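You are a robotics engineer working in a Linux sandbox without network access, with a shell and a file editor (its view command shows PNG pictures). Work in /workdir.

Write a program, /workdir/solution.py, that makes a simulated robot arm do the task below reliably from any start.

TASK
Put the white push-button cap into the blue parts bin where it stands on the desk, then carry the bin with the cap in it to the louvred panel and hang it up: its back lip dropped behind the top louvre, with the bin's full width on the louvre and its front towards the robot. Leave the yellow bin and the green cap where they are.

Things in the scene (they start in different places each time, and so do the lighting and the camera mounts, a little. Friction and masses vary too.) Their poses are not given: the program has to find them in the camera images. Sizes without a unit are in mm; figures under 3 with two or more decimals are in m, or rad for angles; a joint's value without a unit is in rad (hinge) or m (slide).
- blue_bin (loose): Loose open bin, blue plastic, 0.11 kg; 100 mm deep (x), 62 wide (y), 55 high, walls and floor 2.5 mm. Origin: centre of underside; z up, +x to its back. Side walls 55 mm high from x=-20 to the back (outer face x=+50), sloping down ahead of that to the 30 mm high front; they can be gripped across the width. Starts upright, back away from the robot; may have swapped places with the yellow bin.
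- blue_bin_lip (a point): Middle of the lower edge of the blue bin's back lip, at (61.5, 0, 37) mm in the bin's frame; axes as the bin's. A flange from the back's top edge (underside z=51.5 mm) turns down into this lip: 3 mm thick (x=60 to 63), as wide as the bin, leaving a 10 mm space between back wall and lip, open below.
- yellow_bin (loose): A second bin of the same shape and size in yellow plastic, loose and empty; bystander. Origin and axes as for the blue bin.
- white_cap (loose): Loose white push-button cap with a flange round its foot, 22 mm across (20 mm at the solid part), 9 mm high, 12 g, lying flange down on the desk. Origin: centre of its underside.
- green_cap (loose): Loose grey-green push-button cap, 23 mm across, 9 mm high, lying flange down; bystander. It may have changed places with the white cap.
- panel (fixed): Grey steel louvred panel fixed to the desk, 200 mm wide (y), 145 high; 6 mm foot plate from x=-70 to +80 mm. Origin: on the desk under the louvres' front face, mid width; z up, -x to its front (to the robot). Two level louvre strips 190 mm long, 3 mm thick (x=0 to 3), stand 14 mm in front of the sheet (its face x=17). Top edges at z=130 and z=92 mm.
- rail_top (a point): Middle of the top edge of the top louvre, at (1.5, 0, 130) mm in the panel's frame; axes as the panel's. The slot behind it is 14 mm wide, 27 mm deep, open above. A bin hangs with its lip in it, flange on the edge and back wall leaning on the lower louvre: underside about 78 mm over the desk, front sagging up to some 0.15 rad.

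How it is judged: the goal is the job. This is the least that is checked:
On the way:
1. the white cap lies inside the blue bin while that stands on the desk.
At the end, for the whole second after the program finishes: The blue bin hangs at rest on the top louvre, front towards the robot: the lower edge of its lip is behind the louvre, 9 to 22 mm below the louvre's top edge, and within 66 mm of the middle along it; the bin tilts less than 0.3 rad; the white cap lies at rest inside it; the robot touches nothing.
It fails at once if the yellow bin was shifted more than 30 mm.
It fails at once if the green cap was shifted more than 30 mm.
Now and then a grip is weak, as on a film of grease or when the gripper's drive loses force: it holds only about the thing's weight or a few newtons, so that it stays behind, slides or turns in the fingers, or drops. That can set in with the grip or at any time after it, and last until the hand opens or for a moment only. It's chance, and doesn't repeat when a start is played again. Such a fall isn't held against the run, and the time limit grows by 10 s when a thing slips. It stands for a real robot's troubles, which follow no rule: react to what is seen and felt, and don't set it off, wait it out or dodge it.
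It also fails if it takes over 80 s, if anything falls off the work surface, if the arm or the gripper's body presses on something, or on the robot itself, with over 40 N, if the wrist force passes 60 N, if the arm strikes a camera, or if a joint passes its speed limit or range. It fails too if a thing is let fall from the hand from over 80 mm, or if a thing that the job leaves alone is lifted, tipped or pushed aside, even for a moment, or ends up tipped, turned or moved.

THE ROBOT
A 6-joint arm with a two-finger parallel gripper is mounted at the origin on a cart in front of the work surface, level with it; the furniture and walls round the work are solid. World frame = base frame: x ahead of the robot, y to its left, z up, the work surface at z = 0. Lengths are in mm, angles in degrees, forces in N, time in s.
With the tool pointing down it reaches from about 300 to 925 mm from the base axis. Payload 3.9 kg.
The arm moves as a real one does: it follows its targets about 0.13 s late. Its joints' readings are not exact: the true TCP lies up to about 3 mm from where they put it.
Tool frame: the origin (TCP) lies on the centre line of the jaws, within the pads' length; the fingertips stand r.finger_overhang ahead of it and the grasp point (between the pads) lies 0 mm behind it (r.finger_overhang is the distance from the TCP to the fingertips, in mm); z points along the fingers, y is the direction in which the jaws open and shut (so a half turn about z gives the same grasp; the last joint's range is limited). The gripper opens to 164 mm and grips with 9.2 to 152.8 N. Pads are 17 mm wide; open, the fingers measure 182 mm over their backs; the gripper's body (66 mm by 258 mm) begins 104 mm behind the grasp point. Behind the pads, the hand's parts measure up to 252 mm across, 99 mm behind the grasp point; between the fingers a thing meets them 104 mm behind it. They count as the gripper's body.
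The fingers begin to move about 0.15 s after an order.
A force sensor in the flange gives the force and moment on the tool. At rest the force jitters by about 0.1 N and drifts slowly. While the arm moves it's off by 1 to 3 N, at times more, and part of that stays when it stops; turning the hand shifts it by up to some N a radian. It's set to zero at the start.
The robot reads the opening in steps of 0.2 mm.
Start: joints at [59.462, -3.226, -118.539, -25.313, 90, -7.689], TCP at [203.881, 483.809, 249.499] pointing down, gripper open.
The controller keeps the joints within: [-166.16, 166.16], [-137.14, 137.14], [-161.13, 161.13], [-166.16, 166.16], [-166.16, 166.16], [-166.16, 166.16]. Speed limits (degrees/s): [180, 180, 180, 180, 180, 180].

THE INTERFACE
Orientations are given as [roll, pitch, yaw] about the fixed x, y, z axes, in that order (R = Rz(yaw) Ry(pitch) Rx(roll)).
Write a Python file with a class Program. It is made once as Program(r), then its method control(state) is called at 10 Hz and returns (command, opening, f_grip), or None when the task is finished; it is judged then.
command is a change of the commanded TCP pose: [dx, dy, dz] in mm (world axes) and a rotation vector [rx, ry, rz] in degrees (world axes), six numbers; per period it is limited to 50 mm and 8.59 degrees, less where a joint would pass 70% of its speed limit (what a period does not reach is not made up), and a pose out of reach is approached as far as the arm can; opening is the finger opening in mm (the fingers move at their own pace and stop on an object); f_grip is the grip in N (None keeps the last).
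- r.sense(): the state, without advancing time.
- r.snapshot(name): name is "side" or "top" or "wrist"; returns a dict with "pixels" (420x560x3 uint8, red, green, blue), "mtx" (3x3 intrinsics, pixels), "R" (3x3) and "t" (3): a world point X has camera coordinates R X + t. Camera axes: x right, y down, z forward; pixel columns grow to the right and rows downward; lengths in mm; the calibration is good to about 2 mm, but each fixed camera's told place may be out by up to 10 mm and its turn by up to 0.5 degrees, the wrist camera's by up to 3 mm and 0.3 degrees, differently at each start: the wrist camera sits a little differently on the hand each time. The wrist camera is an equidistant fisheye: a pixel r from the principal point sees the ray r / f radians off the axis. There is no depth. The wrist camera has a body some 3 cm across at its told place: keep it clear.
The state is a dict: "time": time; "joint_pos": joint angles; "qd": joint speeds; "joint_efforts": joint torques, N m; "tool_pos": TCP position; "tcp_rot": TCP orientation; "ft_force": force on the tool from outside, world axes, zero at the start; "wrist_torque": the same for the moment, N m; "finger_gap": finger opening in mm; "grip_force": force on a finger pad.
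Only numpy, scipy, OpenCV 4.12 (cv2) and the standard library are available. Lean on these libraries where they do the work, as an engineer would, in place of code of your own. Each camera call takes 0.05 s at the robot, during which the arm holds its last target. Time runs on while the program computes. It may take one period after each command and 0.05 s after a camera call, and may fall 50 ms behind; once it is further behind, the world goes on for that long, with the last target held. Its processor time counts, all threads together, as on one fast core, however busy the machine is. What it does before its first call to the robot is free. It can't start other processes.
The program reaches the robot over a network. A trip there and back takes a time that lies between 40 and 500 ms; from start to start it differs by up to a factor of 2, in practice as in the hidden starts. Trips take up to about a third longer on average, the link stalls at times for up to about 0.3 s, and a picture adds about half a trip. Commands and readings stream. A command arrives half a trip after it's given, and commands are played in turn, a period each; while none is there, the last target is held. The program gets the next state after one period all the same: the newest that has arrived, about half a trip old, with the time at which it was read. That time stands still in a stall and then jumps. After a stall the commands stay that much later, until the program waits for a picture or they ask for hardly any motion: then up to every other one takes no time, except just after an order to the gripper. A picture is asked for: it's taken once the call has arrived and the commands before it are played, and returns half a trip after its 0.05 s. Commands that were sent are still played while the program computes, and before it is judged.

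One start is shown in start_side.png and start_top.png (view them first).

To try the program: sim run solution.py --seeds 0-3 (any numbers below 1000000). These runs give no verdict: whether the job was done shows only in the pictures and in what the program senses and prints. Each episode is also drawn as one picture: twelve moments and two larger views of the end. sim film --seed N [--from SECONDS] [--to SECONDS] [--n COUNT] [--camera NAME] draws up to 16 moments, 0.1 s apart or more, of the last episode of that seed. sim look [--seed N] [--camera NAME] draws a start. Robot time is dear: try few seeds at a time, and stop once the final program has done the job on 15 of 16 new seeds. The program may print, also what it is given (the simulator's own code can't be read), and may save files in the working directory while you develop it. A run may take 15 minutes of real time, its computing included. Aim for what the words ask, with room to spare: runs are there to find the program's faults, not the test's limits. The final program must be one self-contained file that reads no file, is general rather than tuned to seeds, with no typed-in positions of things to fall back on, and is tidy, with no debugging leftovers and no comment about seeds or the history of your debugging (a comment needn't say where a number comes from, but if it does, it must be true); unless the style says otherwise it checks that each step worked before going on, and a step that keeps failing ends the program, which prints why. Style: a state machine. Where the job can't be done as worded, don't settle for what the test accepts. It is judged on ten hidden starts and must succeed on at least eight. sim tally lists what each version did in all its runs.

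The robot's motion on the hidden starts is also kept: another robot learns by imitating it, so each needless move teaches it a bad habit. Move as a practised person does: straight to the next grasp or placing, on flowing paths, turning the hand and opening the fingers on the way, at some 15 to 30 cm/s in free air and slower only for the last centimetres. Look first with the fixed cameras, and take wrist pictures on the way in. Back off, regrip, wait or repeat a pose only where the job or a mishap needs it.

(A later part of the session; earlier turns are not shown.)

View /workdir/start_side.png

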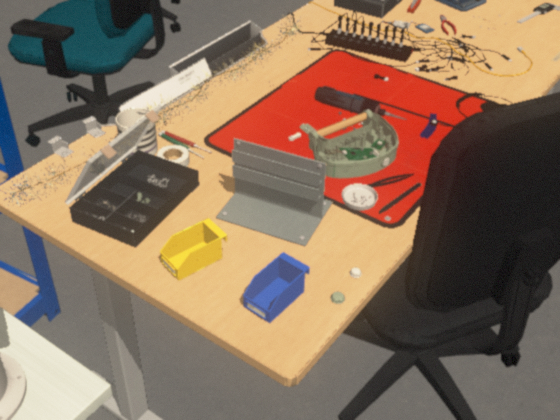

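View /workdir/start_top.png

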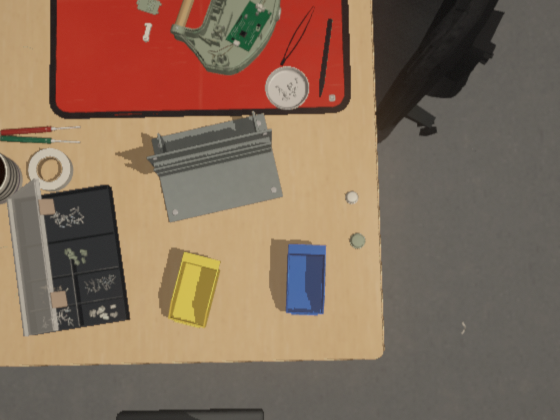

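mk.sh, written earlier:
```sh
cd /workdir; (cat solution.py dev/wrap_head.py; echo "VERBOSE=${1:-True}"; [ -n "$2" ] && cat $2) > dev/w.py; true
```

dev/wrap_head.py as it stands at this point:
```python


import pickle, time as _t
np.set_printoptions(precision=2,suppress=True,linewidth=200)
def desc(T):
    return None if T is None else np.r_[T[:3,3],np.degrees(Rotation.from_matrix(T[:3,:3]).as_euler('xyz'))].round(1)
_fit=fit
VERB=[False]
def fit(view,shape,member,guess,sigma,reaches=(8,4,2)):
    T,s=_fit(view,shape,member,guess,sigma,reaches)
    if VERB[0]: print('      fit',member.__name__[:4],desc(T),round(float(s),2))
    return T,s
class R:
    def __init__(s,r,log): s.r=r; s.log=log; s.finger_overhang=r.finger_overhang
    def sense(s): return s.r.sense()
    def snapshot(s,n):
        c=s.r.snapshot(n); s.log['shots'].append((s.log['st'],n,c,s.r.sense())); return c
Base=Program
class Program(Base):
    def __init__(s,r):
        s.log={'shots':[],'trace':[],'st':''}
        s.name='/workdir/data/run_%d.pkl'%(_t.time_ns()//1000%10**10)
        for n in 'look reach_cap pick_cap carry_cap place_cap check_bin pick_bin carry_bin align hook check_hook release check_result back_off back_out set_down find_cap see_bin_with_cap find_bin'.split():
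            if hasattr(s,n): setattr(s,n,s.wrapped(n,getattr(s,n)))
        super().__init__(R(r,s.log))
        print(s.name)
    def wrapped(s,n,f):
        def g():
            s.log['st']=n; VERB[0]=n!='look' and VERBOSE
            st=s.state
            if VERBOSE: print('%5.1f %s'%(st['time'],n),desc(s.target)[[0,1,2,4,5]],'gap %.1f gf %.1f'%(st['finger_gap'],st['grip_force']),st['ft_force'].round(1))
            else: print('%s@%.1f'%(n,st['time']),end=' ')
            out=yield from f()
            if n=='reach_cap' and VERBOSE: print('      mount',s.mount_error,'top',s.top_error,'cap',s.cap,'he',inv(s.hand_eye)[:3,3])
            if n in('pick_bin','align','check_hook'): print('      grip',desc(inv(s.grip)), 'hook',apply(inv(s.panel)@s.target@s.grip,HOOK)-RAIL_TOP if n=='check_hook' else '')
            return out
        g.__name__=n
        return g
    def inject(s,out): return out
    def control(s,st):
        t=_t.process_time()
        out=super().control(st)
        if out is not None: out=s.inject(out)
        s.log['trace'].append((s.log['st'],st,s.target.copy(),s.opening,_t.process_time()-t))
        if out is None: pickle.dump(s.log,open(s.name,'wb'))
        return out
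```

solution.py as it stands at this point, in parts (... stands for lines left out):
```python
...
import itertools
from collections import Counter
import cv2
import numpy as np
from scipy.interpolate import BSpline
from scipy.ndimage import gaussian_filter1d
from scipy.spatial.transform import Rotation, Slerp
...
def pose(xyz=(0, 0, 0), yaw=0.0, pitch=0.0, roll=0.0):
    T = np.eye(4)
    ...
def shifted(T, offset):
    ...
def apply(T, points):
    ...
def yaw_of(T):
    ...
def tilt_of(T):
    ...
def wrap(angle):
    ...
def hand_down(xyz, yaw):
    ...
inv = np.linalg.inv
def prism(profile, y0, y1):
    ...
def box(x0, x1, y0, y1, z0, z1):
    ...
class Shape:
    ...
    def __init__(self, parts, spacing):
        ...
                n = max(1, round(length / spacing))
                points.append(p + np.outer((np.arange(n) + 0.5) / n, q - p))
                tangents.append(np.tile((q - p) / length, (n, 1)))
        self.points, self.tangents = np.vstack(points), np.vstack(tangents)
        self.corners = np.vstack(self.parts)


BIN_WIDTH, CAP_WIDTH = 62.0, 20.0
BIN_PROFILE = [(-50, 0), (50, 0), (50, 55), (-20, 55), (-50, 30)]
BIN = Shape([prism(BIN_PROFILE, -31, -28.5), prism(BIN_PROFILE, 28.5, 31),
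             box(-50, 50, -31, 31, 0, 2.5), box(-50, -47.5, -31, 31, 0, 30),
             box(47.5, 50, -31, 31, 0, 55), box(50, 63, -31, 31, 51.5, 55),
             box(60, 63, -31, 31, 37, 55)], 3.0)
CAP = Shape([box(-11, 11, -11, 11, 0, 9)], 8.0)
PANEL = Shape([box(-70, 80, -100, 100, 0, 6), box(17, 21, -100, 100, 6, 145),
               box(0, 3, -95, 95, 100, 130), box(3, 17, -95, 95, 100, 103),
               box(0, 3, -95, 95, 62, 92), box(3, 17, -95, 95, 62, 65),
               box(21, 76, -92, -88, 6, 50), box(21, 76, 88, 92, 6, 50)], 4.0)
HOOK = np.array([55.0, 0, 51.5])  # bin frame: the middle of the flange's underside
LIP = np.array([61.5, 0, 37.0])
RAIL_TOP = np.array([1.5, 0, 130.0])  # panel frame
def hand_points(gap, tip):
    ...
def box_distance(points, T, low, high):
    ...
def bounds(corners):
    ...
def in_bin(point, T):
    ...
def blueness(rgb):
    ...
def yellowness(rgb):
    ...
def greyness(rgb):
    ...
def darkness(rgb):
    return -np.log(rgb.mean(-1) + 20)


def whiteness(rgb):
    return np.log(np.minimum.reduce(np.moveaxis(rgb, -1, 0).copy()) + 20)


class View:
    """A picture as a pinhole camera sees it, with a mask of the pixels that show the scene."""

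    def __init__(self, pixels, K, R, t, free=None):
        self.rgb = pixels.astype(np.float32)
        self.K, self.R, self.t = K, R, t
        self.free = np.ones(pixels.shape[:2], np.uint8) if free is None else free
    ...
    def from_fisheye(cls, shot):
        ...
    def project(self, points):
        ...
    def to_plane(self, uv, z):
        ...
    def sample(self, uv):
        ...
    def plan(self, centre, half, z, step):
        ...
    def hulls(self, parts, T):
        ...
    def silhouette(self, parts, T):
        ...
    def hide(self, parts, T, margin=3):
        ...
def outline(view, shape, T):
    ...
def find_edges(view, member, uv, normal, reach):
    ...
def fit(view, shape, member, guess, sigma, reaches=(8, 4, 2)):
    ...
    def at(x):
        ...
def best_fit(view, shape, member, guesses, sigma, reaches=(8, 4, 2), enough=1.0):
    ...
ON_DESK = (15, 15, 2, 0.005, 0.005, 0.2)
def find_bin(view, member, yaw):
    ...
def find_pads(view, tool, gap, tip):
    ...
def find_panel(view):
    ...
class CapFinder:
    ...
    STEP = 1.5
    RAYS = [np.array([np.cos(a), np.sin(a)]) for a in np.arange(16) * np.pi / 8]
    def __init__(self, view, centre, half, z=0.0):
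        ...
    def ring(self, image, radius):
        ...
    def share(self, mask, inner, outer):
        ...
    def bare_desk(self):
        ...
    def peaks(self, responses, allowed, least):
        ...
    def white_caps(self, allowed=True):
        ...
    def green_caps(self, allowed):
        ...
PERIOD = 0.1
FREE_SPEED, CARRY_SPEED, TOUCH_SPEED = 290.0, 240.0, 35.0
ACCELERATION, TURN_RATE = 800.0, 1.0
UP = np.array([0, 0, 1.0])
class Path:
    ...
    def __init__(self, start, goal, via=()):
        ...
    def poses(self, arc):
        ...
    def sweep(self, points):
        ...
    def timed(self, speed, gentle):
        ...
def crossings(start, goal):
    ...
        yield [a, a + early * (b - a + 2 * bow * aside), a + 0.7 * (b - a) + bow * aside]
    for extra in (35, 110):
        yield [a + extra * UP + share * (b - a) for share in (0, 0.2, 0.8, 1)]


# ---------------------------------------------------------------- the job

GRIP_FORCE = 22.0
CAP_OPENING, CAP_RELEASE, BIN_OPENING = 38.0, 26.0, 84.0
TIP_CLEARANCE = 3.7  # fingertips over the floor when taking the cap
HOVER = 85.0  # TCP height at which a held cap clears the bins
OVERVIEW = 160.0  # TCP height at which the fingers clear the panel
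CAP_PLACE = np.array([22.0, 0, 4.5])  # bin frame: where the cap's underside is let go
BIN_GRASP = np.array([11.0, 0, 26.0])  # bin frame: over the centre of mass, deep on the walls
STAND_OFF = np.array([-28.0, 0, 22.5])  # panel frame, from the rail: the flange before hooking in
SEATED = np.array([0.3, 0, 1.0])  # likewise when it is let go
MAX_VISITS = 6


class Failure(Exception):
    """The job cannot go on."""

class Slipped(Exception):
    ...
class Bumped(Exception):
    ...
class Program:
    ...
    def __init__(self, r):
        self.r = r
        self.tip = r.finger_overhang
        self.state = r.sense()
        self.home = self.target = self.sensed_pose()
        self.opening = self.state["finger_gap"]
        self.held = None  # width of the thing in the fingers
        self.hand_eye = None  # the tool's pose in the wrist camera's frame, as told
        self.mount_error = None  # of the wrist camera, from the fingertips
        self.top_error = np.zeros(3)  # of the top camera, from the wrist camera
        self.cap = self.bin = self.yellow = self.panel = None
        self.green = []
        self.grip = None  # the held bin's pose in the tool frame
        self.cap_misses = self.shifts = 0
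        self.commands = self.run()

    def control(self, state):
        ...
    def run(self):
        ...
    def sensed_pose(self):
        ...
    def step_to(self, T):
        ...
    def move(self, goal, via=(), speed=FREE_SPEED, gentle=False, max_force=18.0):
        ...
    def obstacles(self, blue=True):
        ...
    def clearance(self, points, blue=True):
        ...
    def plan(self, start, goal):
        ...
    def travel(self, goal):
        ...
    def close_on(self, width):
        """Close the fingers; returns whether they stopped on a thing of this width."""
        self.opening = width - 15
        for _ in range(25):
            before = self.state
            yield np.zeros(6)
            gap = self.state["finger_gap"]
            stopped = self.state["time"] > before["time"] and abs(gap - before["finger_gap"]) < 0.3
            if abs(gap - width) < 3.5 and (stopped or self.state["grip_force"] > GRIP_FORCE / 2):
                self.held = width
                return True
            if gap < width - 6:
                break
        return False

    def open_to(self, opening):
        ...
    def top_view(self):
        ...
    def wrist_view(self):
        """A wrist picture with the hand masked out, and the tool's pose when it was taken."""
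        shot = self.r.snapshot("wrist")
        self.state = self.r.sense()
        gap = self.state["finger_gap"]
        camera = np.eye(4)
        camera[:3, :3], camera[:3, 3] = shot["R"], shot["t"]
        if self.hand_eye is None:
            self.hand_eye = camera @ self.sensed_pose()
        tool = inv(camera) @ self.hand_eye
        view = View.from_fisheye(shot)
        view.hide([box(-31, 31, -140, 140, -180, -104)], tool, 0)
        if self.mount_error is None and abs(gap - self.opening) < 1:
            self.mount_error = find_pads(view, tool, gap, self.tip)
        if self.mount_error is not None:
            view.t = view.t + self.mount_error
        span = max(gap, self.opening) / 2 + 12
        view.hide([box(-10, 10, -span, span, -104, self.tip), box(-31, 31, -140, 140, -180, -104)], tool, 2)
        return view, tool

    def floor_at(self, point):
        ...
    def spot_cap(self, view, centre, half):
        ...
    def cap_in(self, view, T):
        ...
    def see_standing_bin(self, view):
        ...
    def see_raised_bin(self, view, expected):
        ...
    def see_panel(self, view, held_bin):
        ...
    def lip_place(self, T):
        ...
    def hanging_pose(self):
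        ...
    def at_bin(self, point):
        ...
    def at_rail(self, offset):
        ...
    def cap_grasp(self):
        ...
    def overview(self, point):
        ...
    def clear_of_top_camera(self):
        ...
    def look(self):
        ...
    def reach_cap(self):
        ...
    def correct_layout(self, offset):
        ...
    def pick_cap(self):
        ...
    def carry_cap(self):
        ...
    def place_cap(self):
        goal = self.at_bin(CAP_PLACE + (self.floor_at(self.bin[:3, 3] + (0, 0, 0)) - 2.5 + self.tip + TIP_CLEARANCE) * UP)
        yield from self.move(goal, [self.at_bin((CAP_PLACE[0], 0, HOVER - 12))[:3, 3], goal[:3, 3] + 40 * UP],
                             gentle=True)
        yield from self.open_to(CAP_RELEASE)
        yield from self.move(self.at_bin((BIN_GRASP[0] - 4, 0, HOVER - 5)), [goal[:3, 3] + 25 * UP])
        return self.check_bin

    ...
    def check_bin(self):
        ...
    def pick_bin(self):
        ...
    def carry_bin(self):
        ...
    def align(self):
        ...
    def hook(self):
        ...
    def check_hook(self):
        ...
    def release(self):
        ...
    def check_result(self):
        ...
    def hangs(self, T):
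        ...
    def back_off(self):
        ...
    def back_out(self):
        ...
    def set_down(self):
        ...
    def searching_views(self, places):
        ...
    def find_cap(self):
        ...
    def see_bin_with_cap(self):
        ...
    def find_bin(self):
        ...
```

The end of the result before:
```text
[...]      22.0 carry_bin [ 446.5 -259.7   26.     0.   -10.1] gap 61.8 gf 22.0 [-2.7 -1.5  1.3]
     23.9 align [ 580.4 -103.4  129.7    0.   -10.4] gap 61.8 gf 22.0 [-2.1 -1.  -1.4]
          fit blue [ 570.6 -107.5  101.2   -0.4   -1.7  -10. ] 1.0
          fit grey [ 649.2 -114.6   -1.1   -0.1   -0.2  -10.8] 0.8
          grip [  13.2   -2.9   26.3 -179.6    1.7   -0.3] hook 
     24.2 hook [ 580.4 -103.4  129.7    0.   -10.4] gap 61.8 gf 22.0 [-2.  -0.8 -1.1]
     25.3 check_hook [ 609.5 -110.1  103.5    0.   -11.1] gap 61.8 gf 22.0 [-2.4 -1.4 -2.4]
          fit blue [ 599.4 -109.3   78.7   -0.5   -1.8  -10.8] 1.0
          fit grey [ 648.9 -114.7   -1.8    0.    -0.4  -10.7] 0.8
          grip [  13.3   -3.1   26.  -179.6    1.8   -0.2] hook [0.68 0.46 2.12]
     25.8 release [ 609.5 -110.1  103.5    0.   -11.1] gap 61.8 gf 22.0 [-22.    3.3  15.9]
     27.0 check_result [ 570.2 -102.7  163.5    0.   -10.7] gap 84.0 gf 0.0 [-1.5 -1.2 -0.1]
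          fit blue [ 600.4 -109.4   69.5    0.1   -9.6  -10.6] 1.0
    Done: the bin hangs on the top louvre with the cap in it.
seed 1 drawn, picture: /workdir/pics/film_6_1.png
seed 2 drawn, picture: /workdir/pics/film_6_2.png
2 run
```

```bash
cd /workdir; cat > dev/tr.py <<'E'
import pickle,sys,numpy as np
np.set_printoptions(precision=1,suppress=True,linewidth=200)
L=pickle.load(open(sys.argv[1],'rb'));a,b=map(float,sys.argv[2:4])
for n,st,T,op,ct in L['trace']:
    if a<=st['time']<=b: print('%.2f %-10s'%(st['time'],n),T[:3,3],st['tool_pos'],'op %.0f gap %.1f gf %.1f'%(op,st['finger_gap'],st['grip_force']),st['ft_force'],'cpu %.2f'%ct)
E
python3 dev/tr.py data/run_7709559713.pkl 3.9 7; python3 dev/tr.py data/run_7709559713.pkl 10.6 11.9;python3 dev/tr.py data/run_7709559713.pkl 24 26.5; sim film --seed 2 --from 5.6 --to 6.8 --n 8 --camera wrist
```

View /workdir/pics/film_6_1.png

```text
3.99 reach_cap  [ 498.3 -350.1   89.6] [ 469.3 -268.8  125.2] op 38 gap 38.0 gf 0.0 [-1.7 -0.5  0.1] cpu 0.00
4.10 reach_cap  [ 498.9 -351.9   88.7] [ 478.7 -295.8  114.2] op 38 gap 38.0 gf 0.0 [-1.7 -2.3 -0.4] cpu 0.00
4.18 pick_cap   [ 499.7 -352.3   87.4] [ 485.1 -314.2  106.1] op 38 gap 38.0 gf 0.0 [-3.2 -2.3  0.2] cpu 0.13
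4.64 pick_cap   [ 502.8 -353.7   81.9] [ 498.6 -351.1   89.4] op 38 gap 38.0 gf 0.0 [-2.1 -1.   0.7] cpu 0.00
4.77 pick_cap   [ 508.2 -356.3   70.5] [ 499.  -351.4   89.4] op 38 gap 38.0 gf 0.0 [-2.2 -0.7  0.3] cpu 0.00
4.88 pick_cap   [ 514.1 -359.    54.1] [ 499.2 -351.5   89.1] op 38 gap 38.0 gf 0.0 [-1.9 -1.2  0.5] cpu 0.00
4.97 pick_cap   [ 517.6 -360.7   38.2] [ 499.9 -352.1   88. ] op 38 gap 38.0 gf 0.0 [-2.7 -0.9  1. ] cpu 0.00
5.08 pick_cap   [ 519.  -361.3   27.3] [ 502.5 -353.9   83.3] op 38 gap 38.0 gf 0.0 [-2.7 -0.9  1.4] cpu 0.00
5.17 pick_cap   [ 519.4 -361.5   20.2] [ 507.1 -356.2   73.6] op 38 gap 38.0 gf 0.0 [-2.7 -1.2  1.3] cpu 0.00
5.28 pick_cap   [ 519.5 -361.5   16.1] [ 512.2 -358.5   59.2] op 38 gap 38.0 gf 0.0 [-1.8 -1.2  0.9] cpu 0.00
5.38 pick_cap   [ 519.5 -361.5   14.7] [ 516.  -360.1   43.8] op 38 gap 38.0 gf 0.0 [-2.3 -0.7 -0.9] cpu 0.00
5.45 pick_cap   [ 519.5 -361.5   14.7] [ 517.5 -360.8   34.1] op 5 gap 38.0 gf 0.0 [-2.  -1.8 -1.1] cpu 0.00
5.56 pick_cap   [ 519.5 -361.5   14.7] [ 518.8 -361.3   24.4] op 5 gap 38.0 gf 0.0 [-2.8 -0.7 -0. ] cpu 0.00
5.67 pick_cap   [ 519.5 -361.5   14.7] [ 519.7 -361.7   18.9] op 5 gap 38.0 gf 0.0 [-2.1 -1.5 -0.2] cpu 0.00
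5.78 pick_cap   [ 519.5 -361.5   14.7] [ 520.2 -361.8   16.8] op 5 gap 38.0 gf 0.0 [-2.2 -1.7  0.3] cpu 0.00
5.85 pick_cap   [ 519.5 -361.5   14.7] [ 520.2 -361.9   16.1] op 5 gap 38.0 gf 0.0 [-2.4 -1.8  0.7] cpu 0.00
5.97 pick_cap   [ 519.5 -361.5   14.7] [ 520.2 -361.6   15.7] op 5 gap 26.5 gf 0.0 [-2.6 -1.3  0.7] cpu 0.00
6.04 carry_cap  [ 519.5 -361.5   16.5] [ 520.1 -361.5   15.6] op 5 gap 17.1 gf 22.1 [-2.3 -1.7  1. ] cpu 0.03
6.18 carry_cap  [ 519.4 -361.5   23.7] [ 520.1 -361.5   15.6] op 5 gap 16.9 gf 21.9 [-2.2 -1.8  1.8] cpu 0.00
6.28 carry_cap  [ 519.  -360.9   38.2] [ 520.  -361.4   15.5] op 5 gap 18.0 gf 2.1 [-2.1 -1.5  0.9] cpu 0.00
6.38 carry_cap  [ 517.7 -359.1   57.3] [ 519.8 -361.3   15.3] op 5 gap 18.2 gf 0.7 [-2.1 -1.7  0.7] cpu 0.00
6.48 carry_cap  [ 514.9 -355.2   73.6] [ 519.4 -361.    15.6] op 5 gap 18.2 gf 0.7 [-2.2 -1.7 -0.9] cpu 0.00
6.58 carry_cap  [ 511.1 -349.9   82.5] [ 518.7 -360.3   19.2] op 5 gap 16.5 gf 0.3 [-1.9 -1.9 -2.1] cpu 0.00
6.63 carry_cap  [ 507.9 -345.5   84. ] [ 518.3 -359.9   24.2] op 5 gap 9.1 gf 0.0 [-3.1 -1.6 -2.1] cpu 0.00
6.77 carry_cap  [ 506.6 -343.6   84.6] [ 518.  -359.2   43.9] op 5 gap 5.2 gf 0.0 [-0.9 -1.3 -1.2] cpu 0.00
6.88 find_cap   [ 506.6 -343.6   86.6] [ 516.5 -356.8   62.8] op 5 gap 5.0 gf 0.0 [-2.  -1.5  1.3] cpu 0.02
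6.96 find_cap   [ 506.3 -343.6   94.6] [ 515.  -354.2   75. ] op 5 gap 5.0 gf 0.0 [-1.8 -1.3  1.7] cpu 0.00
10.60 pick_cap   [ 516.5 -361.3   14.7] [ 516.3 -360.7   19.2] op 5 gap 38.0 gf 0.0 [-2.4 -1.4 -0.4] cpu 0.00
10.68 pick_cap   [ 516.5 -361.3   14.7] [ 516.6 -360.9   17. ] op 5 gap 38.0 gf 0.0 [-1.5 -0.6 -0.1] cpu 0.00
10.79 pick_cap   [ 516.5 -361.3   14.7] [ 516.9 -361.2   15.8] op 5 gap 37.8 gf 0.0 [-2.2 -1.3  0.2] cpu 0.00
10.88 pick_cap   [ 516.5 -361.3   14.7] [ 517.  -361.2   15.6] op 5 gap 29.9 gf 0.0 [-2.3 -1.5  0.2] cpu 0.00
10.99 carry_cap  [ 516.5 -361.3   16.5] [ 517.  -361.2   15.6] op 5 gap 16.9 gf 21.9 [-1.6 -1.4  0.3] cpu 0.02
11.09 carry_cap  [ 516.4 -361.3   23.6] [ 516.9 -361.2   15.5] op 5 gap 16.9 gf 21.9 [-2.5 -1.2  1.2] cpu 0.00
11.19 carry_cap  [ 516.1 -360.7   37.9] [ 517.1 -361.3   15.6] op 5 gap 17.4 gf 6.9 [-1.7 -1.6  1.4] cpu 0.00
11.29 carry_cap  [ 514.8 -358.9   57. ] [ 517.  -361.2   15.5] op 5 gap 18.2 gf 0.6 [-2.1 -1.5  0.7] cpu 0.00
11.38 carry_cap  [ 512.2 -355.1   73.3] [ 516.8 -361.    15.6] op 5 gap 18.2 gf 0.6 [-2.2 -2.  -0.7] cpu 0.00
11.48 carry_cap  [ 508.6 -349.9   82.3] [ 516.1 -360.4   18.8] op 5 gap 16.7 gf 0.5 [-2.1 -1.7 -1.4] cpu 0.00
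11.60 carry_cap  [ 505.5 -345.5   83.9] [ 515.6 -359.9   30.6] op 5 gap 6.3 gf 0.0 [-2.4 -1.5 -1.8] cpu 0.00
11.68 carry_cap  [ 504.3 -343.7   84.6] [ 515.3 -359.4   42.5] op 5 gap 5.2 gf 0.0 [-3.  -2.  -1.3] cpu 0.00
11.79 find_cap   [ 504.2 -343.7   86.6] [ 513.8 -356.9   62.7] op 5 gap 5.0 gf 0.0 [-2.4 -1.1  0.8] cpu 0.01
11.88 find_cap   [ 504.  -343.7   94.6] [ 512.5 -354.3   74.9] op 5 gap 5.0 gf 0.0 [-1.6 -2.   1.9] cpu 0.00
24.38 hook       [ 586.3 -105.3  126.5] [ 580.7 -103.3  130.1] op 47 gap 61.8 gf 22.0 [-1.9 -1.9 -1.3] cpu 0.00
24.47 hook       [ 592.5 -106.8  124.9] [ 580.6 -103.4  130.1] op 47 gap 61.8 gf 22.0 [-2.1 -2.  -1.3] cpu 0.00
24.58 hook       [ 599.  -108.   124.9] [ 580.7 -103.3  130.2] op 47 gap 61.8 gf 22.0 [-2.3 -2.  -0.8] cpu 0.00
24.68 hook       [ 605.2 -109.2  124.9] [ 581.2 -103.4  129.3] op 47 gap 61.8 gf 22.0 [-3.1 -1.4 -1.4] cpu 0.00
24.78 hook       [ 609.3 -110.   121.7] [ 584.4 -104.3  127.9] op 47 gap 61.8 gf 22.0 [-3.1 -1.2 -1. ] cpu 0.00
24.88 hook       [ 609.5 -110.   115.8] [ 589.3 -105.6  126.4] op 47 gap 61.8 gf 22.0 [-2.6 -1.2 -1.3] cpu 0.00
24.98 hook       [ 609.5 -110.1  109.5] [ 596.4 -107.2  125.8] op 47 gap 61.8 gf 22.0 [-2.6 -1.  -1.3] cpu 0.00
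25.06 hook       [ 609.5 -110.1  105. ] [ 601.1 -108.1  125.6] op 47 gap 61.8 gf 22.0 [-2.7 -1.  -1.5] cpu 0.00
25.18 hook       [ 609.5 -110.1  103.5] [ 607.2 -109.2  123.2] op 47 gap 61.8 gf 22.0 [-1.4 -1.  -1.1] cpu 0.00
25.27 release    [ 609.5 -110.1  103.5] [ 608.9 -109.5  119.1] op 84 gap 61.8 gf 22.0 [-2.4 -1.4 -2.4] cpu 0.04
25.82 release    [ 609.5 -110.1  103.5] [ 609.6 -110.1  104.6] op 84 gap 61.8 gf 22.0 [-21.9   2.2  16.2] cpu 0.00
25.94 release    [ 609.5 -110.1  103.5] [ 609.6 -110.1  104.6] op 84 gap 61.8 gf 22.0 [-23.4   3.   17.7] cpu 0.00
26.01 release    [ 609.5 -110.1  103.5] [ 609.6 -110.1  104.6] op 84 gap 61.8 gf 22.0 [-23.5   3.   17.4] cpu 0.00
26.14 release    [ 609.5 -110.1  103.5] [ 609.9 -110.2  104.6] op 84 gap 63.6 gf 0.0 [-3.6 -1.5  0.2] cpu 0.00
26.24 release    [ 609.5 -110.1  105. ] [ 610.2 -110.1  104.4] op 84 gap 75.7 gf 0.0 [-2.2 -1.6  0.2] cpu 0.00
26.33 release    [ 608.7 -109.9  111. ] [ 610.2 -110.   104.3] op 84 gap 82.7 gf 0.0 [-2.8 -1.3  0.4] cpu 0.00
26.37 release    [ 604.7 -109.2  122.3] [ 610.1 -110.   104.2] op 84 gap 83.3 gf 0.0 [-2.7 -1.6 -0.2] cpu 0.00
picture: /workdir/pics/part_0_2.png
```

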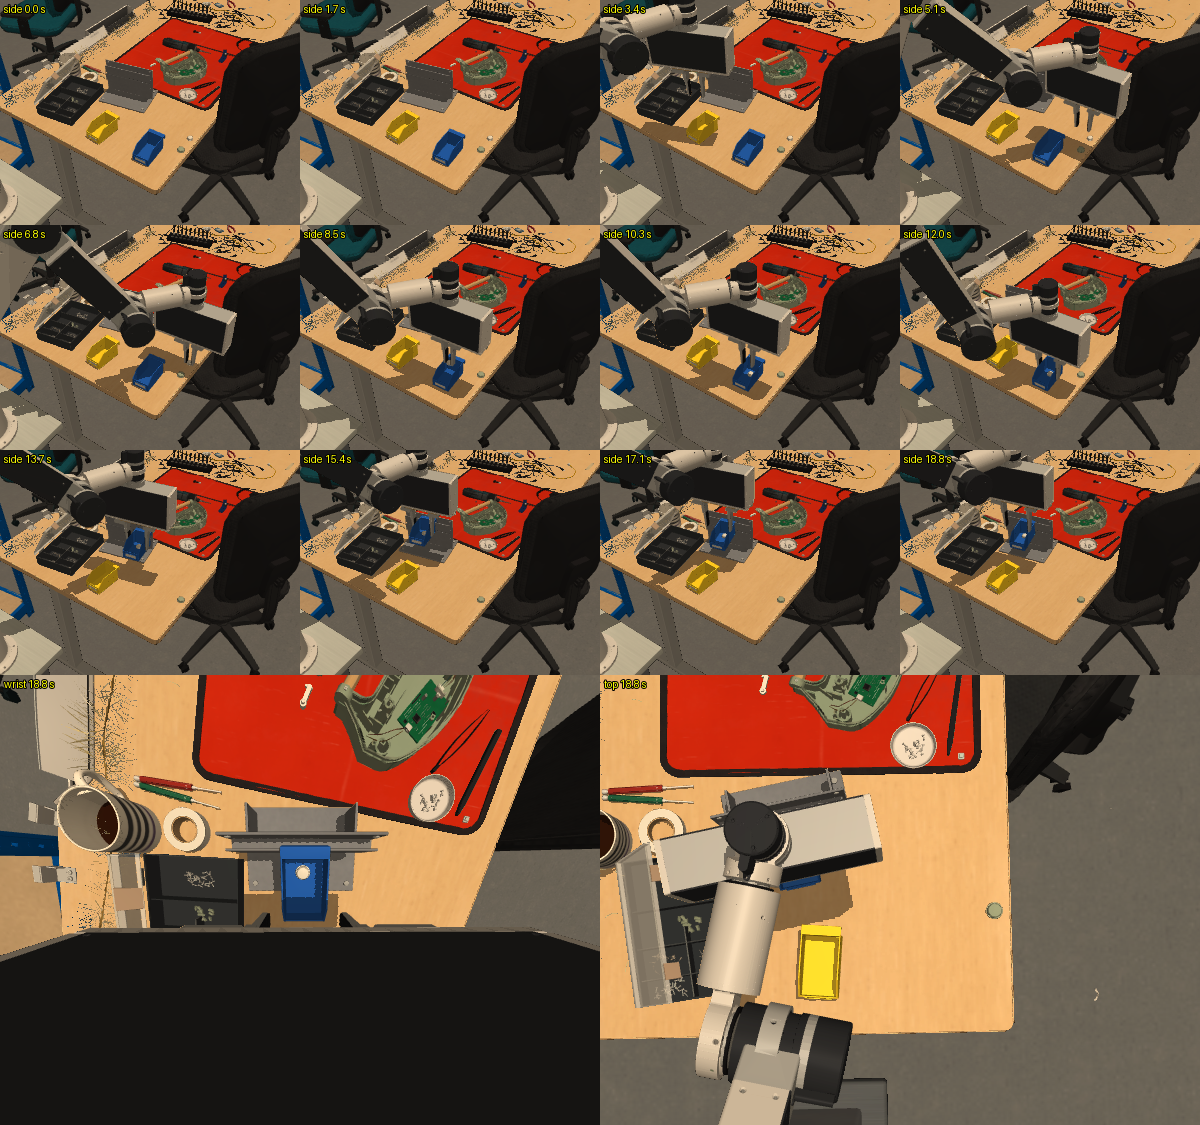

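```bash
cd /workdir; python3 - <<'E'
s=open('solution.py').read()
s=s.replace('''        self.hand_eye = None  # the tool's pose in the wrist camera's frame, as told
''','''        self.hand_eye = extrinsics(r.snapshot("wrist")) @ self.home  # as told, read at rest
''')
s=s.replace('''        camera = np.eye(4)
        camera[:3, :3], camera[:3, 3] = shot["R"], shot["t"]
        if self.hand_eye is None:
            self.hand_eye = camera @ self.sensed_pose()
        tool = inv(camera) @ self.hand_eye
''','''        tool = inv(extrinsics(shot)) @ self.hand_eye
''')
s=s.replace('''class View:''','''def extrinsics(shot):
    return np.vstack([np.c_[shot["R"], shot["t"]], (0, 0, 0, 1)])


class View:''')
s=s.replace("BIN_WIDTH, CAP_WIDTH = 62.0, 20.0","BIN_WIDTH, CAP_WIDTH = 62.0, 18.5  # between the pads")
s=s.replace("abs(gap - width) < 3.5","abs(gap - width) < 4")
s=s.replace("GRIP_FORCE = 22.0","GRIP_FORCE = 16.0").replace("SEATED = np.array([0.3, 0, 1.0])","SEATED = np.array([0.0, 0, 1.5])")
s=s.replace("TIP_CLEARANCE = 3.7","TIP_CLEARANCE = 3.2")
s=s.replace("(self.floor_at(self.bin[:3, 3] + (0, 0, 0)) - 2.5 + self.tip + TIP_CLEARANCE)","(self.tip + TIP_CLEARANCE)")
open('solution.py','w').write(s)
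s=open('dev/wrap_head.py').read()
s=s.replace("        if out is None: pickle","""        weak=bool(s.held and st['grip_force']<8)
        if weak!=getattr(s,'weak',False): print('   *** WEAK' if weak else '   *** end',round(st['time'],1),s.log['st'],'gf %.1f'%st['grip_force'],st['tool_pos'].round(0))
        s.weak=weak
        if out is None: pickle""")
open('dev/wrap_head.py','w').write(s)
E
sh dev/mk.sh; sim run dev/w.py --seeds 3-6
```

```text
seed 3: ran (22.93 s, 0.45 s of it while the program computed)
  peaks (forces smoothed over 0.04 s; joint_speed as a share of its limit): {'wrist_N': 3.41, 'joint_speed': 0.24}
  printed:
    /workdir/data/run_7891397014.pkl
      0.2 look [203.6 483.5 249.    0.1  67.2] gap 164.1 gf 0.0 [-0.  -0.2  0.1]
      0.2 reach_cap [203.6 483.5 249.    0.1  67.2] gap 164.1 gf 0.0 [-0.  -0.2  0.1]
          mount [0.   2.99 0.  ] top [3.  7.5 0. ] cap [ 600.29 -346.95    0.  ] he [  69.1    -7.64 -222.91]
      4.9 pick_cap [ 567.4 -351.3   88.2    0.    -5.9] gap 38.0 gf 0.0 [ 0.  -2.  -0.2]
      6.4 carry_cap [ 600.3 -346.9   14.2    0.    -5.9] gap 17.6 gf 16.0 [-0.2 -1.6  0.8]
       *** WEAK 6.6 carry_cap gf 0.5 [ 601. -347.   15.]
    carry_cap: lost the grip
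      7.0 find_cap [ 563.3 -328.1   68.6    0.    -5.9] gap 3.7 gf 0.0 [ 2.1 -2.6 -0.5]
       *** end 7.0 find_cap gf 0.0 [ 592. -341.   44.]
      8.3 reach_cap [ 532.7 -335.3  160.     0.    -5.9] gap 3.5 gf 0.0 [ 0.1 -2.6 -0.5]
          mount [0.   2.99 0.  ] top [3.  7.5 0. ] cap [ 599.84 -345.98    0.  ] he [  69.1    -7.64 -222.91]
      9.5 pick_cap [ 571.5 -342.9   88.2    0.    -5.9] gap 38.0 gf 0.0 [ 0.4 -2.5 -0. ]
     11.0 carry_cap [ 599.8 -346.    14.2    0.    -5.9] gap 17.6 gf 16.0 [ 0.3 -1.4  0.7]
          fit blue [ 455.  -277.     0.1   -0.4    0.    -6.2] 1.0
     12.6 place_cap [ 464.9 -277.8   85.     0.    -5.9] gap 17.6 gf 16.0 [ 0.7 -2.  -0.9]
     14.6 check_bin [ 462.  -277.1   80.     0.    -6.2] gap 26.0 gf 0.0 [ 0.5 -2.3 -0.7]
          fit blue [ 454.4 -277.     0.1   -0.4    0.    -6.2] 1.0
     15.2 pick_bin [ 462.  -277.1   80.     0.    -6.2] gap 61.8 gf 0.0 [ 0.1 -2.5 -1.1]
          grip [  11.     0.    25.9 -179.6   -0.    -0. ] hook 
     16.7 carry_bin [ 465.4 -278.    26.     0.    -6.2] gap 61.8 gf 16.0 [-1.2 -1.6  1.3]
     18.2 align [ 576.  -125.1  127.1    0.     2.2] gap 61.8 gf 16.0 [ 1.1 -1.6 -1.7]
          fit blue [ 563.8 -129.5   98.6   -0.4   -2.     2.2] 1.0
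          fit grey [ 647.3 -121.3    0.3    0.    -0.2    1.7] 0.83
          grip [  10.3    0.3   28.6 -179.6    1.9    0. ] hook 
     18.5 hook [ 576.  -125.1  127.1    0.     2.2] gap 61.8 gf 16.0 [ 0.9 -1.7 -2. ]
     19.6 check_hook [ 604.5 -122.6  107.4    0.     1.7] gap 61.8 gf 16.0 [ 1.5 -2.  -1.2]
          fit blue [ 595.7 -123.    81.8   -0.4   -2.1    1.7] 1.0
          fit grey [ 646.9 -121.3    0.2    0.1   -0.3    1.8] 0.87
          grip [  10.3    0.2   28.6 -179.6    2.1    0. ] hook [0.56 0.2  1.65]
     19.9 release [ 604.5 -122.6  107.4    0.     1.7] gap 61.8 gf 16.0 [ 0.8 -1.7 -2. ]
     21.1 check_result [ 564.5 -123.8  167.4    0.     1.8] gap 84.0 gf 0.0 [ 0.4 -2.   0.3]
          fit blue [ 598.1 -122.4   71.3    0.1   -9.5    1.8] 1.0
    Done: the bin hangs on the top louvre with the cap in it.
seed 4: ran (19.15 s, 0.33 s of it while the program computed)
  peaks (forces smoothed over 0.04 s; joint_speed as a share of its limit): {'wrist_N': 6.87, 'joint_speed': 0.26}
  printed:
    /workdir/data/run_7893075255.pkl
      0.2 look [203.7 483.5 249.    0.1  67.2] gap 164.1 gf 0.0 [0.1 0.  0.3]
      0.2 reach_cap [203.7 483.5 249.    0.1  67.2] gap 164.1 gf 0.0 [0.1 0.  0.3]
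          mount [0.   1.49 0.  ] top [12.  -4.5  0. ] cap [ 527.14 -341.16    0.  ] he [  69.09   -7.64 -222.91]
      4.9 pick_cap [ 485.3 -333.5   88.2    0.    -6. ] gap 38.0 gf 0.0 [1.2 5.6 0. ]
      6.4 carry_cap [ 527.1 -341.2   14.2    0.    -6. ] gap 17.4 gf 15.9 [0.6 4.7 0.7]
          fit blue [ 457.7 -261.9   -3.2   -0.4    0.    -5.5] 1.0
      8.0 place_cap [ 469.1 -261.5   85.     0.    -6. ] gap 17.4 gf 15.9 [0.5 5.4 0. ]
     10.0 check_bin [ 464.8 -262.    80.     0.    -5.5] gap 26.0 gf 0.0 [-0.   4.6  0.3]
          fit blue [ 458.1 -261.8   -3.4   -0.4    0.    -5.6] 1.0
     10.4 pick_bin [ 464.8 -262.    80.     0.    -5.5] gap 32.1 gf 0.0 [-0.   4.7 -0.1]
          grip [  11.    -0.    29.4 -179.6   -0.    -0. ] hook 
     12.0 carry_bin [ 469.1 -262.7   26.     0.    -5.6] gap 61.8 gf 16.0 [0.2 5.4 1.6]
     13.9 align [612.8 -78.2 126.5   0.  -10.9] gap 61.8 gf 16.0 [ 0.7  5.9 -1.7]
          fit blue [601.7 -81.4  97.3  -0.3  -0.8 -10.8] 1.0
          fit grey [680.6 -88.5  -2.8  -0.   -0.1 -10.7] 0.81
          grip [  11.     0.3   29.4 -179.6    0.8   -0. ] hook 
     14.2 hook [612.8 -78.2 126.5   0.  -10.9] gap 61.8 gf 16.0 [ 1.   5.7 -1.9]
     15.1 check_hook [638.9 -80.4 106.1   0.  -10.7] gap 61.8 gf 16.0 [ 0.4  5.6 -1.7]
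          fit blue [629.2 -78.7  80.2  -0.4  -1.2 -10.8] 1.0
          fit grey [680.3 -88.5  -2.6   0.1  -0.2 -10.7] 0.85
          grip [  10.8    0.3   29.4 -179.6    1.1   -0. ] hook [ 0.39  0.28 -2.45]
     15.8 check_hook [638.9 -80.4 102.    0.  -10.7] gap 61.8 gf 16.0 [ 0.5  5.7 -0.5]
          fit blue [630.1 -78.8  74.8  -0.4  -2.2 -10.7] 1.0
          fit grey [680.2 -88.6  -3.    0.2  -0.1 -10.7] 0.84
          grip [  10.8    0.3   29.4 -179.6    2.     0. ] hook [ 0.02  0.69 -1.39]
     16.0 release [638.9 -80.4 102.    0.  -10.7] gap 61.8 gf 16.0 [2.4 4.9 3.7]
     17.3 check_result [599.6 -73.  162.    0.  -10.7] gap 84.0 gf 0.0 [1.1 6.  0.5]
          fit blue [632.4 -78.6  67.9   0.1  -9.2 -10.7] 1.0
    Done: the bin hangs on the top louvre with the cap in it.
seed 5: ran (25.57 s, 0.55 s of it while the program computed)
  peaks (forces smoothed over 0.04 s; joint_speed as a share of its limit): {'wrist_N': 5.82, 'joint_speed': 0.27}
  printed:
    /workdir/data/run_7891005281.pkl
      0.5 look [203.7 483.5 249.    0.1  67.2] gap 164.1 gf 0.0 [ 0.1 -0.1  0. ]
      0.5 reach_cap [203.7 483.5 249.    0.1  67.2] gap 164.1 gf 0.0 [ 0.1 -0.1  0. ]
          mount [ 0.75 -0.75  0.  ] top [3. 0. 0.] cap [ 593.72 -346.61    0.  ] he [  69.09   -7.63 -222.87]
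      5.4 pick_cap [ 561.2 -341.3   88.2    0.   -10.3] gap 38.0 gf 0.0 [ 4.3 -1.8 -0.1]
      7.1 carry_cap [ 593.7 -346.6   14.2    0.   -10.3] gap 17.4 gf 16.0 [ 3.9 -1.9  1. ]
       *** WEAK 7.7 carry_cap gf 0.0 [ 593. -345.   24.]
    carry_cap: lost the grip
      7.9 find_cap [ 551.9 -273.7   69.2    0.   -10.3] gap 3.5 gf 0.0 [ 5.3 -2.8  0.3]
       *** end 7.9 find_cap gf 0.0 [ 583. -327.   47.]
      9.3 reach_cap [ 523.7 -315.9  160.     0.   -10.3] gap 3.5 gf 0.0 [ 3.8 -1.8  0.3]
          mount [ 0.75 -0.75  0.  ] top [3. 0. 0.] cap [ 594.74 -346.06    0.  ] he [  69.09   -7.63 -222.87]
     10.7 pick_cap [ 565.2 -342.2   88.2    0.   -10.3] gap 38.0 gf 0.0 [ 4.  -1.7  0.3]
     12.2 carry_cap [ 594.7 -346.1   14.2    0.   -10.3] gap 17.4 gf 16.1 [ 4.  -1.7  0.6]
          fit blue [433.3 -84.3  -1.4   0.4   0.  -10.3] 1.0
     14.5 place_cap [444.2 -86.2  85.    0.  -10.3] gap 17.4 gf 15.9 [ 3.9 -2.  -0.2]
     16.6 check_bin [440.1 -86.1  80.    0.  -10.3] gap 26.0 gf 0.0 [ 3.8 -1.4 -1.2]
          fit blue [432.8 -84.2  -1.5   0.4   0.  -10.3] 1.0
     17.2 pick_bin [440.1 -86.1  80.    0.  -10.3] gap 35.2 gf 0.0 [ 4.2 -1.4  0. ]
          grip [ 11.    0.   27.5 179.6  -0.    0. ] hook 
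     19.0 carry_bin [443.6 -86.4  26.    0.  -10.3] gap 61.8 gf 16.0 [ 3.2 -2.1  2. ]
     20.4 align [604.4 -47.4 126.4   0.   -5.7] gap 61.8 gf 16.0 [ 4.7 -2.  -0.6]
          fit blue [588.7 -46.9  98.    0.4  -0.9  -5.8] 1.0
          fit grey [674.9 -53.4  -0.9   0.2  -0.3  -5.9] 0.75
          grip [ 10.7   0.   28.3 179.6   0.9   0.1] hook 
     20.8 hook [604.4 -47.4 126.4   0.   -5.7] gap 61.8 gf 16.0 [ 3.6 -1.5 -1. ]
     21.8 check_hook [632.  -49.2 106.7   0.   -5.8] gap 61.8 gf 16.0 [ 3.  -1.4 -0.7]
          fit blue [622.4 -47.9  80.8   0.4  -1.2  -5.8] 1.0
          fit grey [674.3 -53.1  -1.2   0.2  -0.3  -5.8] 0.73
          grip [ 10.5   0.1  28.2 179.6   1.1  -0. ] hook [ 0.78 -0.29  2.01]
     22.2 release [632.  -49.2 106.7   0.   -5.8] gap 61.8 gf 16.0 [ 4.  -1.2 -1.1]
     23.6 check_result [592.2 -45.2 166.7   0.   -5.8] gap 84.0 gf 0.0 [ 3.7 -2.2 -1. ]
          fit blue [626.  -48.3  69.8   0.2  -9.6  -5.9] 1.0
    Done: the bin hangs on the top louvre with the cap in it.
seed 6: ran (20.36 s, 0.37 s of it while the program computed)
  peaks (forces smoothed over 0.04 s; joint_speed as a share of its limit): {'wrist_N': 4.89, 'joint_speed': 0.27}
  printed:
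    /workdir/data/run_7891150774.pkl
      0.3 look [203.7 483.4 249.    0.1  67.1] gap 164.1 gf 0.0 [-0.1 -0.1 -0. ]
      0.3 reach_cap [203.7 483.4 249.    0.1  67.1] gap 164.1 gf 0.0 [-0.1 -0.1 -0. ]
          mount [1.49 3.74 0.  ] top [3. 3. 0.] cap [ 533.21 -346.69    0.  ] he [  69.1    -7.68 -222.88]
      5.1 pick_cap [ 500.2 -350.2   88.2    0.     1. ] gap 38.0 gf 0.0 [ 2.9 -4.6 -0.2]
      6.7 carry_cap [ 533.2 -346.7   14.2    0.     1. ] gap 17.6 gf 16.0 [ 2.4 -4.7  0.6]
          fit blue [463.  -73.5   0.8   0.4   0.   -0.3] 1.0
      9.2 place_cap [471.7 -74.7  85.    0.    1. ] gap 17.6 gf 16.0 [ 2.5 -4.8 -0.3]
     11.3 check_bin [470.  -74.1  80.    0.   -0.3] gap 26.0 gf 0.0 [ 3.6 -4.3 -1.8]
          fit blue [463.  -73.6   0.7   0.4   0.   -0.3] 1.0
     11.9 pick_bin [470.  -74.1  80.    0.   -0.3] gap 34.1 gf 0.0 [ 2.9 -4.3 -0.1]
          grip [ 11.   -0.   25.3 179.6  -0.    0. ] hook 
     13.6 carry_bin [474.  -73.9  26.    0.   -0.3] gap 61.8 gf 16.0 [ 2.5 -5.2  1.4]
     14.6 align [ 593.9 -105.3  126.3    0.    -2.8] gap 61.8 gf 16.0 [ 1.8 -3.8 -0.1]
          fit blue [ 578.3 -102.2  100.6    0.4   -1.    -2.8] 1.0
          fit grey [ 665.7 -108.     1.     0.    -0.1   -3.4] 0.87
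          grip [ 11.   -0.7  25.7 179.6   0.9  -0. ] hook 
     15.4 hook [ 593.9 -105.3  126.3    0.    -2.8] gap 61.8 gf 16.0 [ 3.  -4.3 -0.8]
     16.4 check_hook [ 623.5 -106.   106.     0.    -3.5] gap 61.8 gf 16.0 [ 3.2 -4.9  0. ]
          fit blue [ 612.9 -104.2   84.2    0.4   -0.5   -3.5] 1.0
          fit grey [ 665.3 -108.1    1.5    0.2   -0.2   -3.4] 0.87
          grip [ 11.2  -0.7  25.2 179.6   0.5   0. ] hook [0.61 0.4  1.13]
     16.9 release [ 623.5 -106.   106.     0.    -3.5] gap 61.8 gf 16.0 [ 2.5 -4.7 -0.8]
     18.3 check_result [ 583.6 -103.7  166.     0.    -3.4] gap 84.0 gf 0.0 [ 4.3 -5.  -0.1]
          fit blue [ 616.5 -104.5   72.5    0.1   -9.    -3.4] 1.0
    Done: the bin hangs on the top louvre with the cap in it.
seed 3 drawn, picture: /workdir/pics/film_10_3.png
seed 4 drawn, picture: /workdir/pics/film_10_4.png
seed 5 drawn, picture: /workdir/pics/film_10_5.png
seed 6 drawn, picture: /workdir/pics/film_10_6.png
4 run
```

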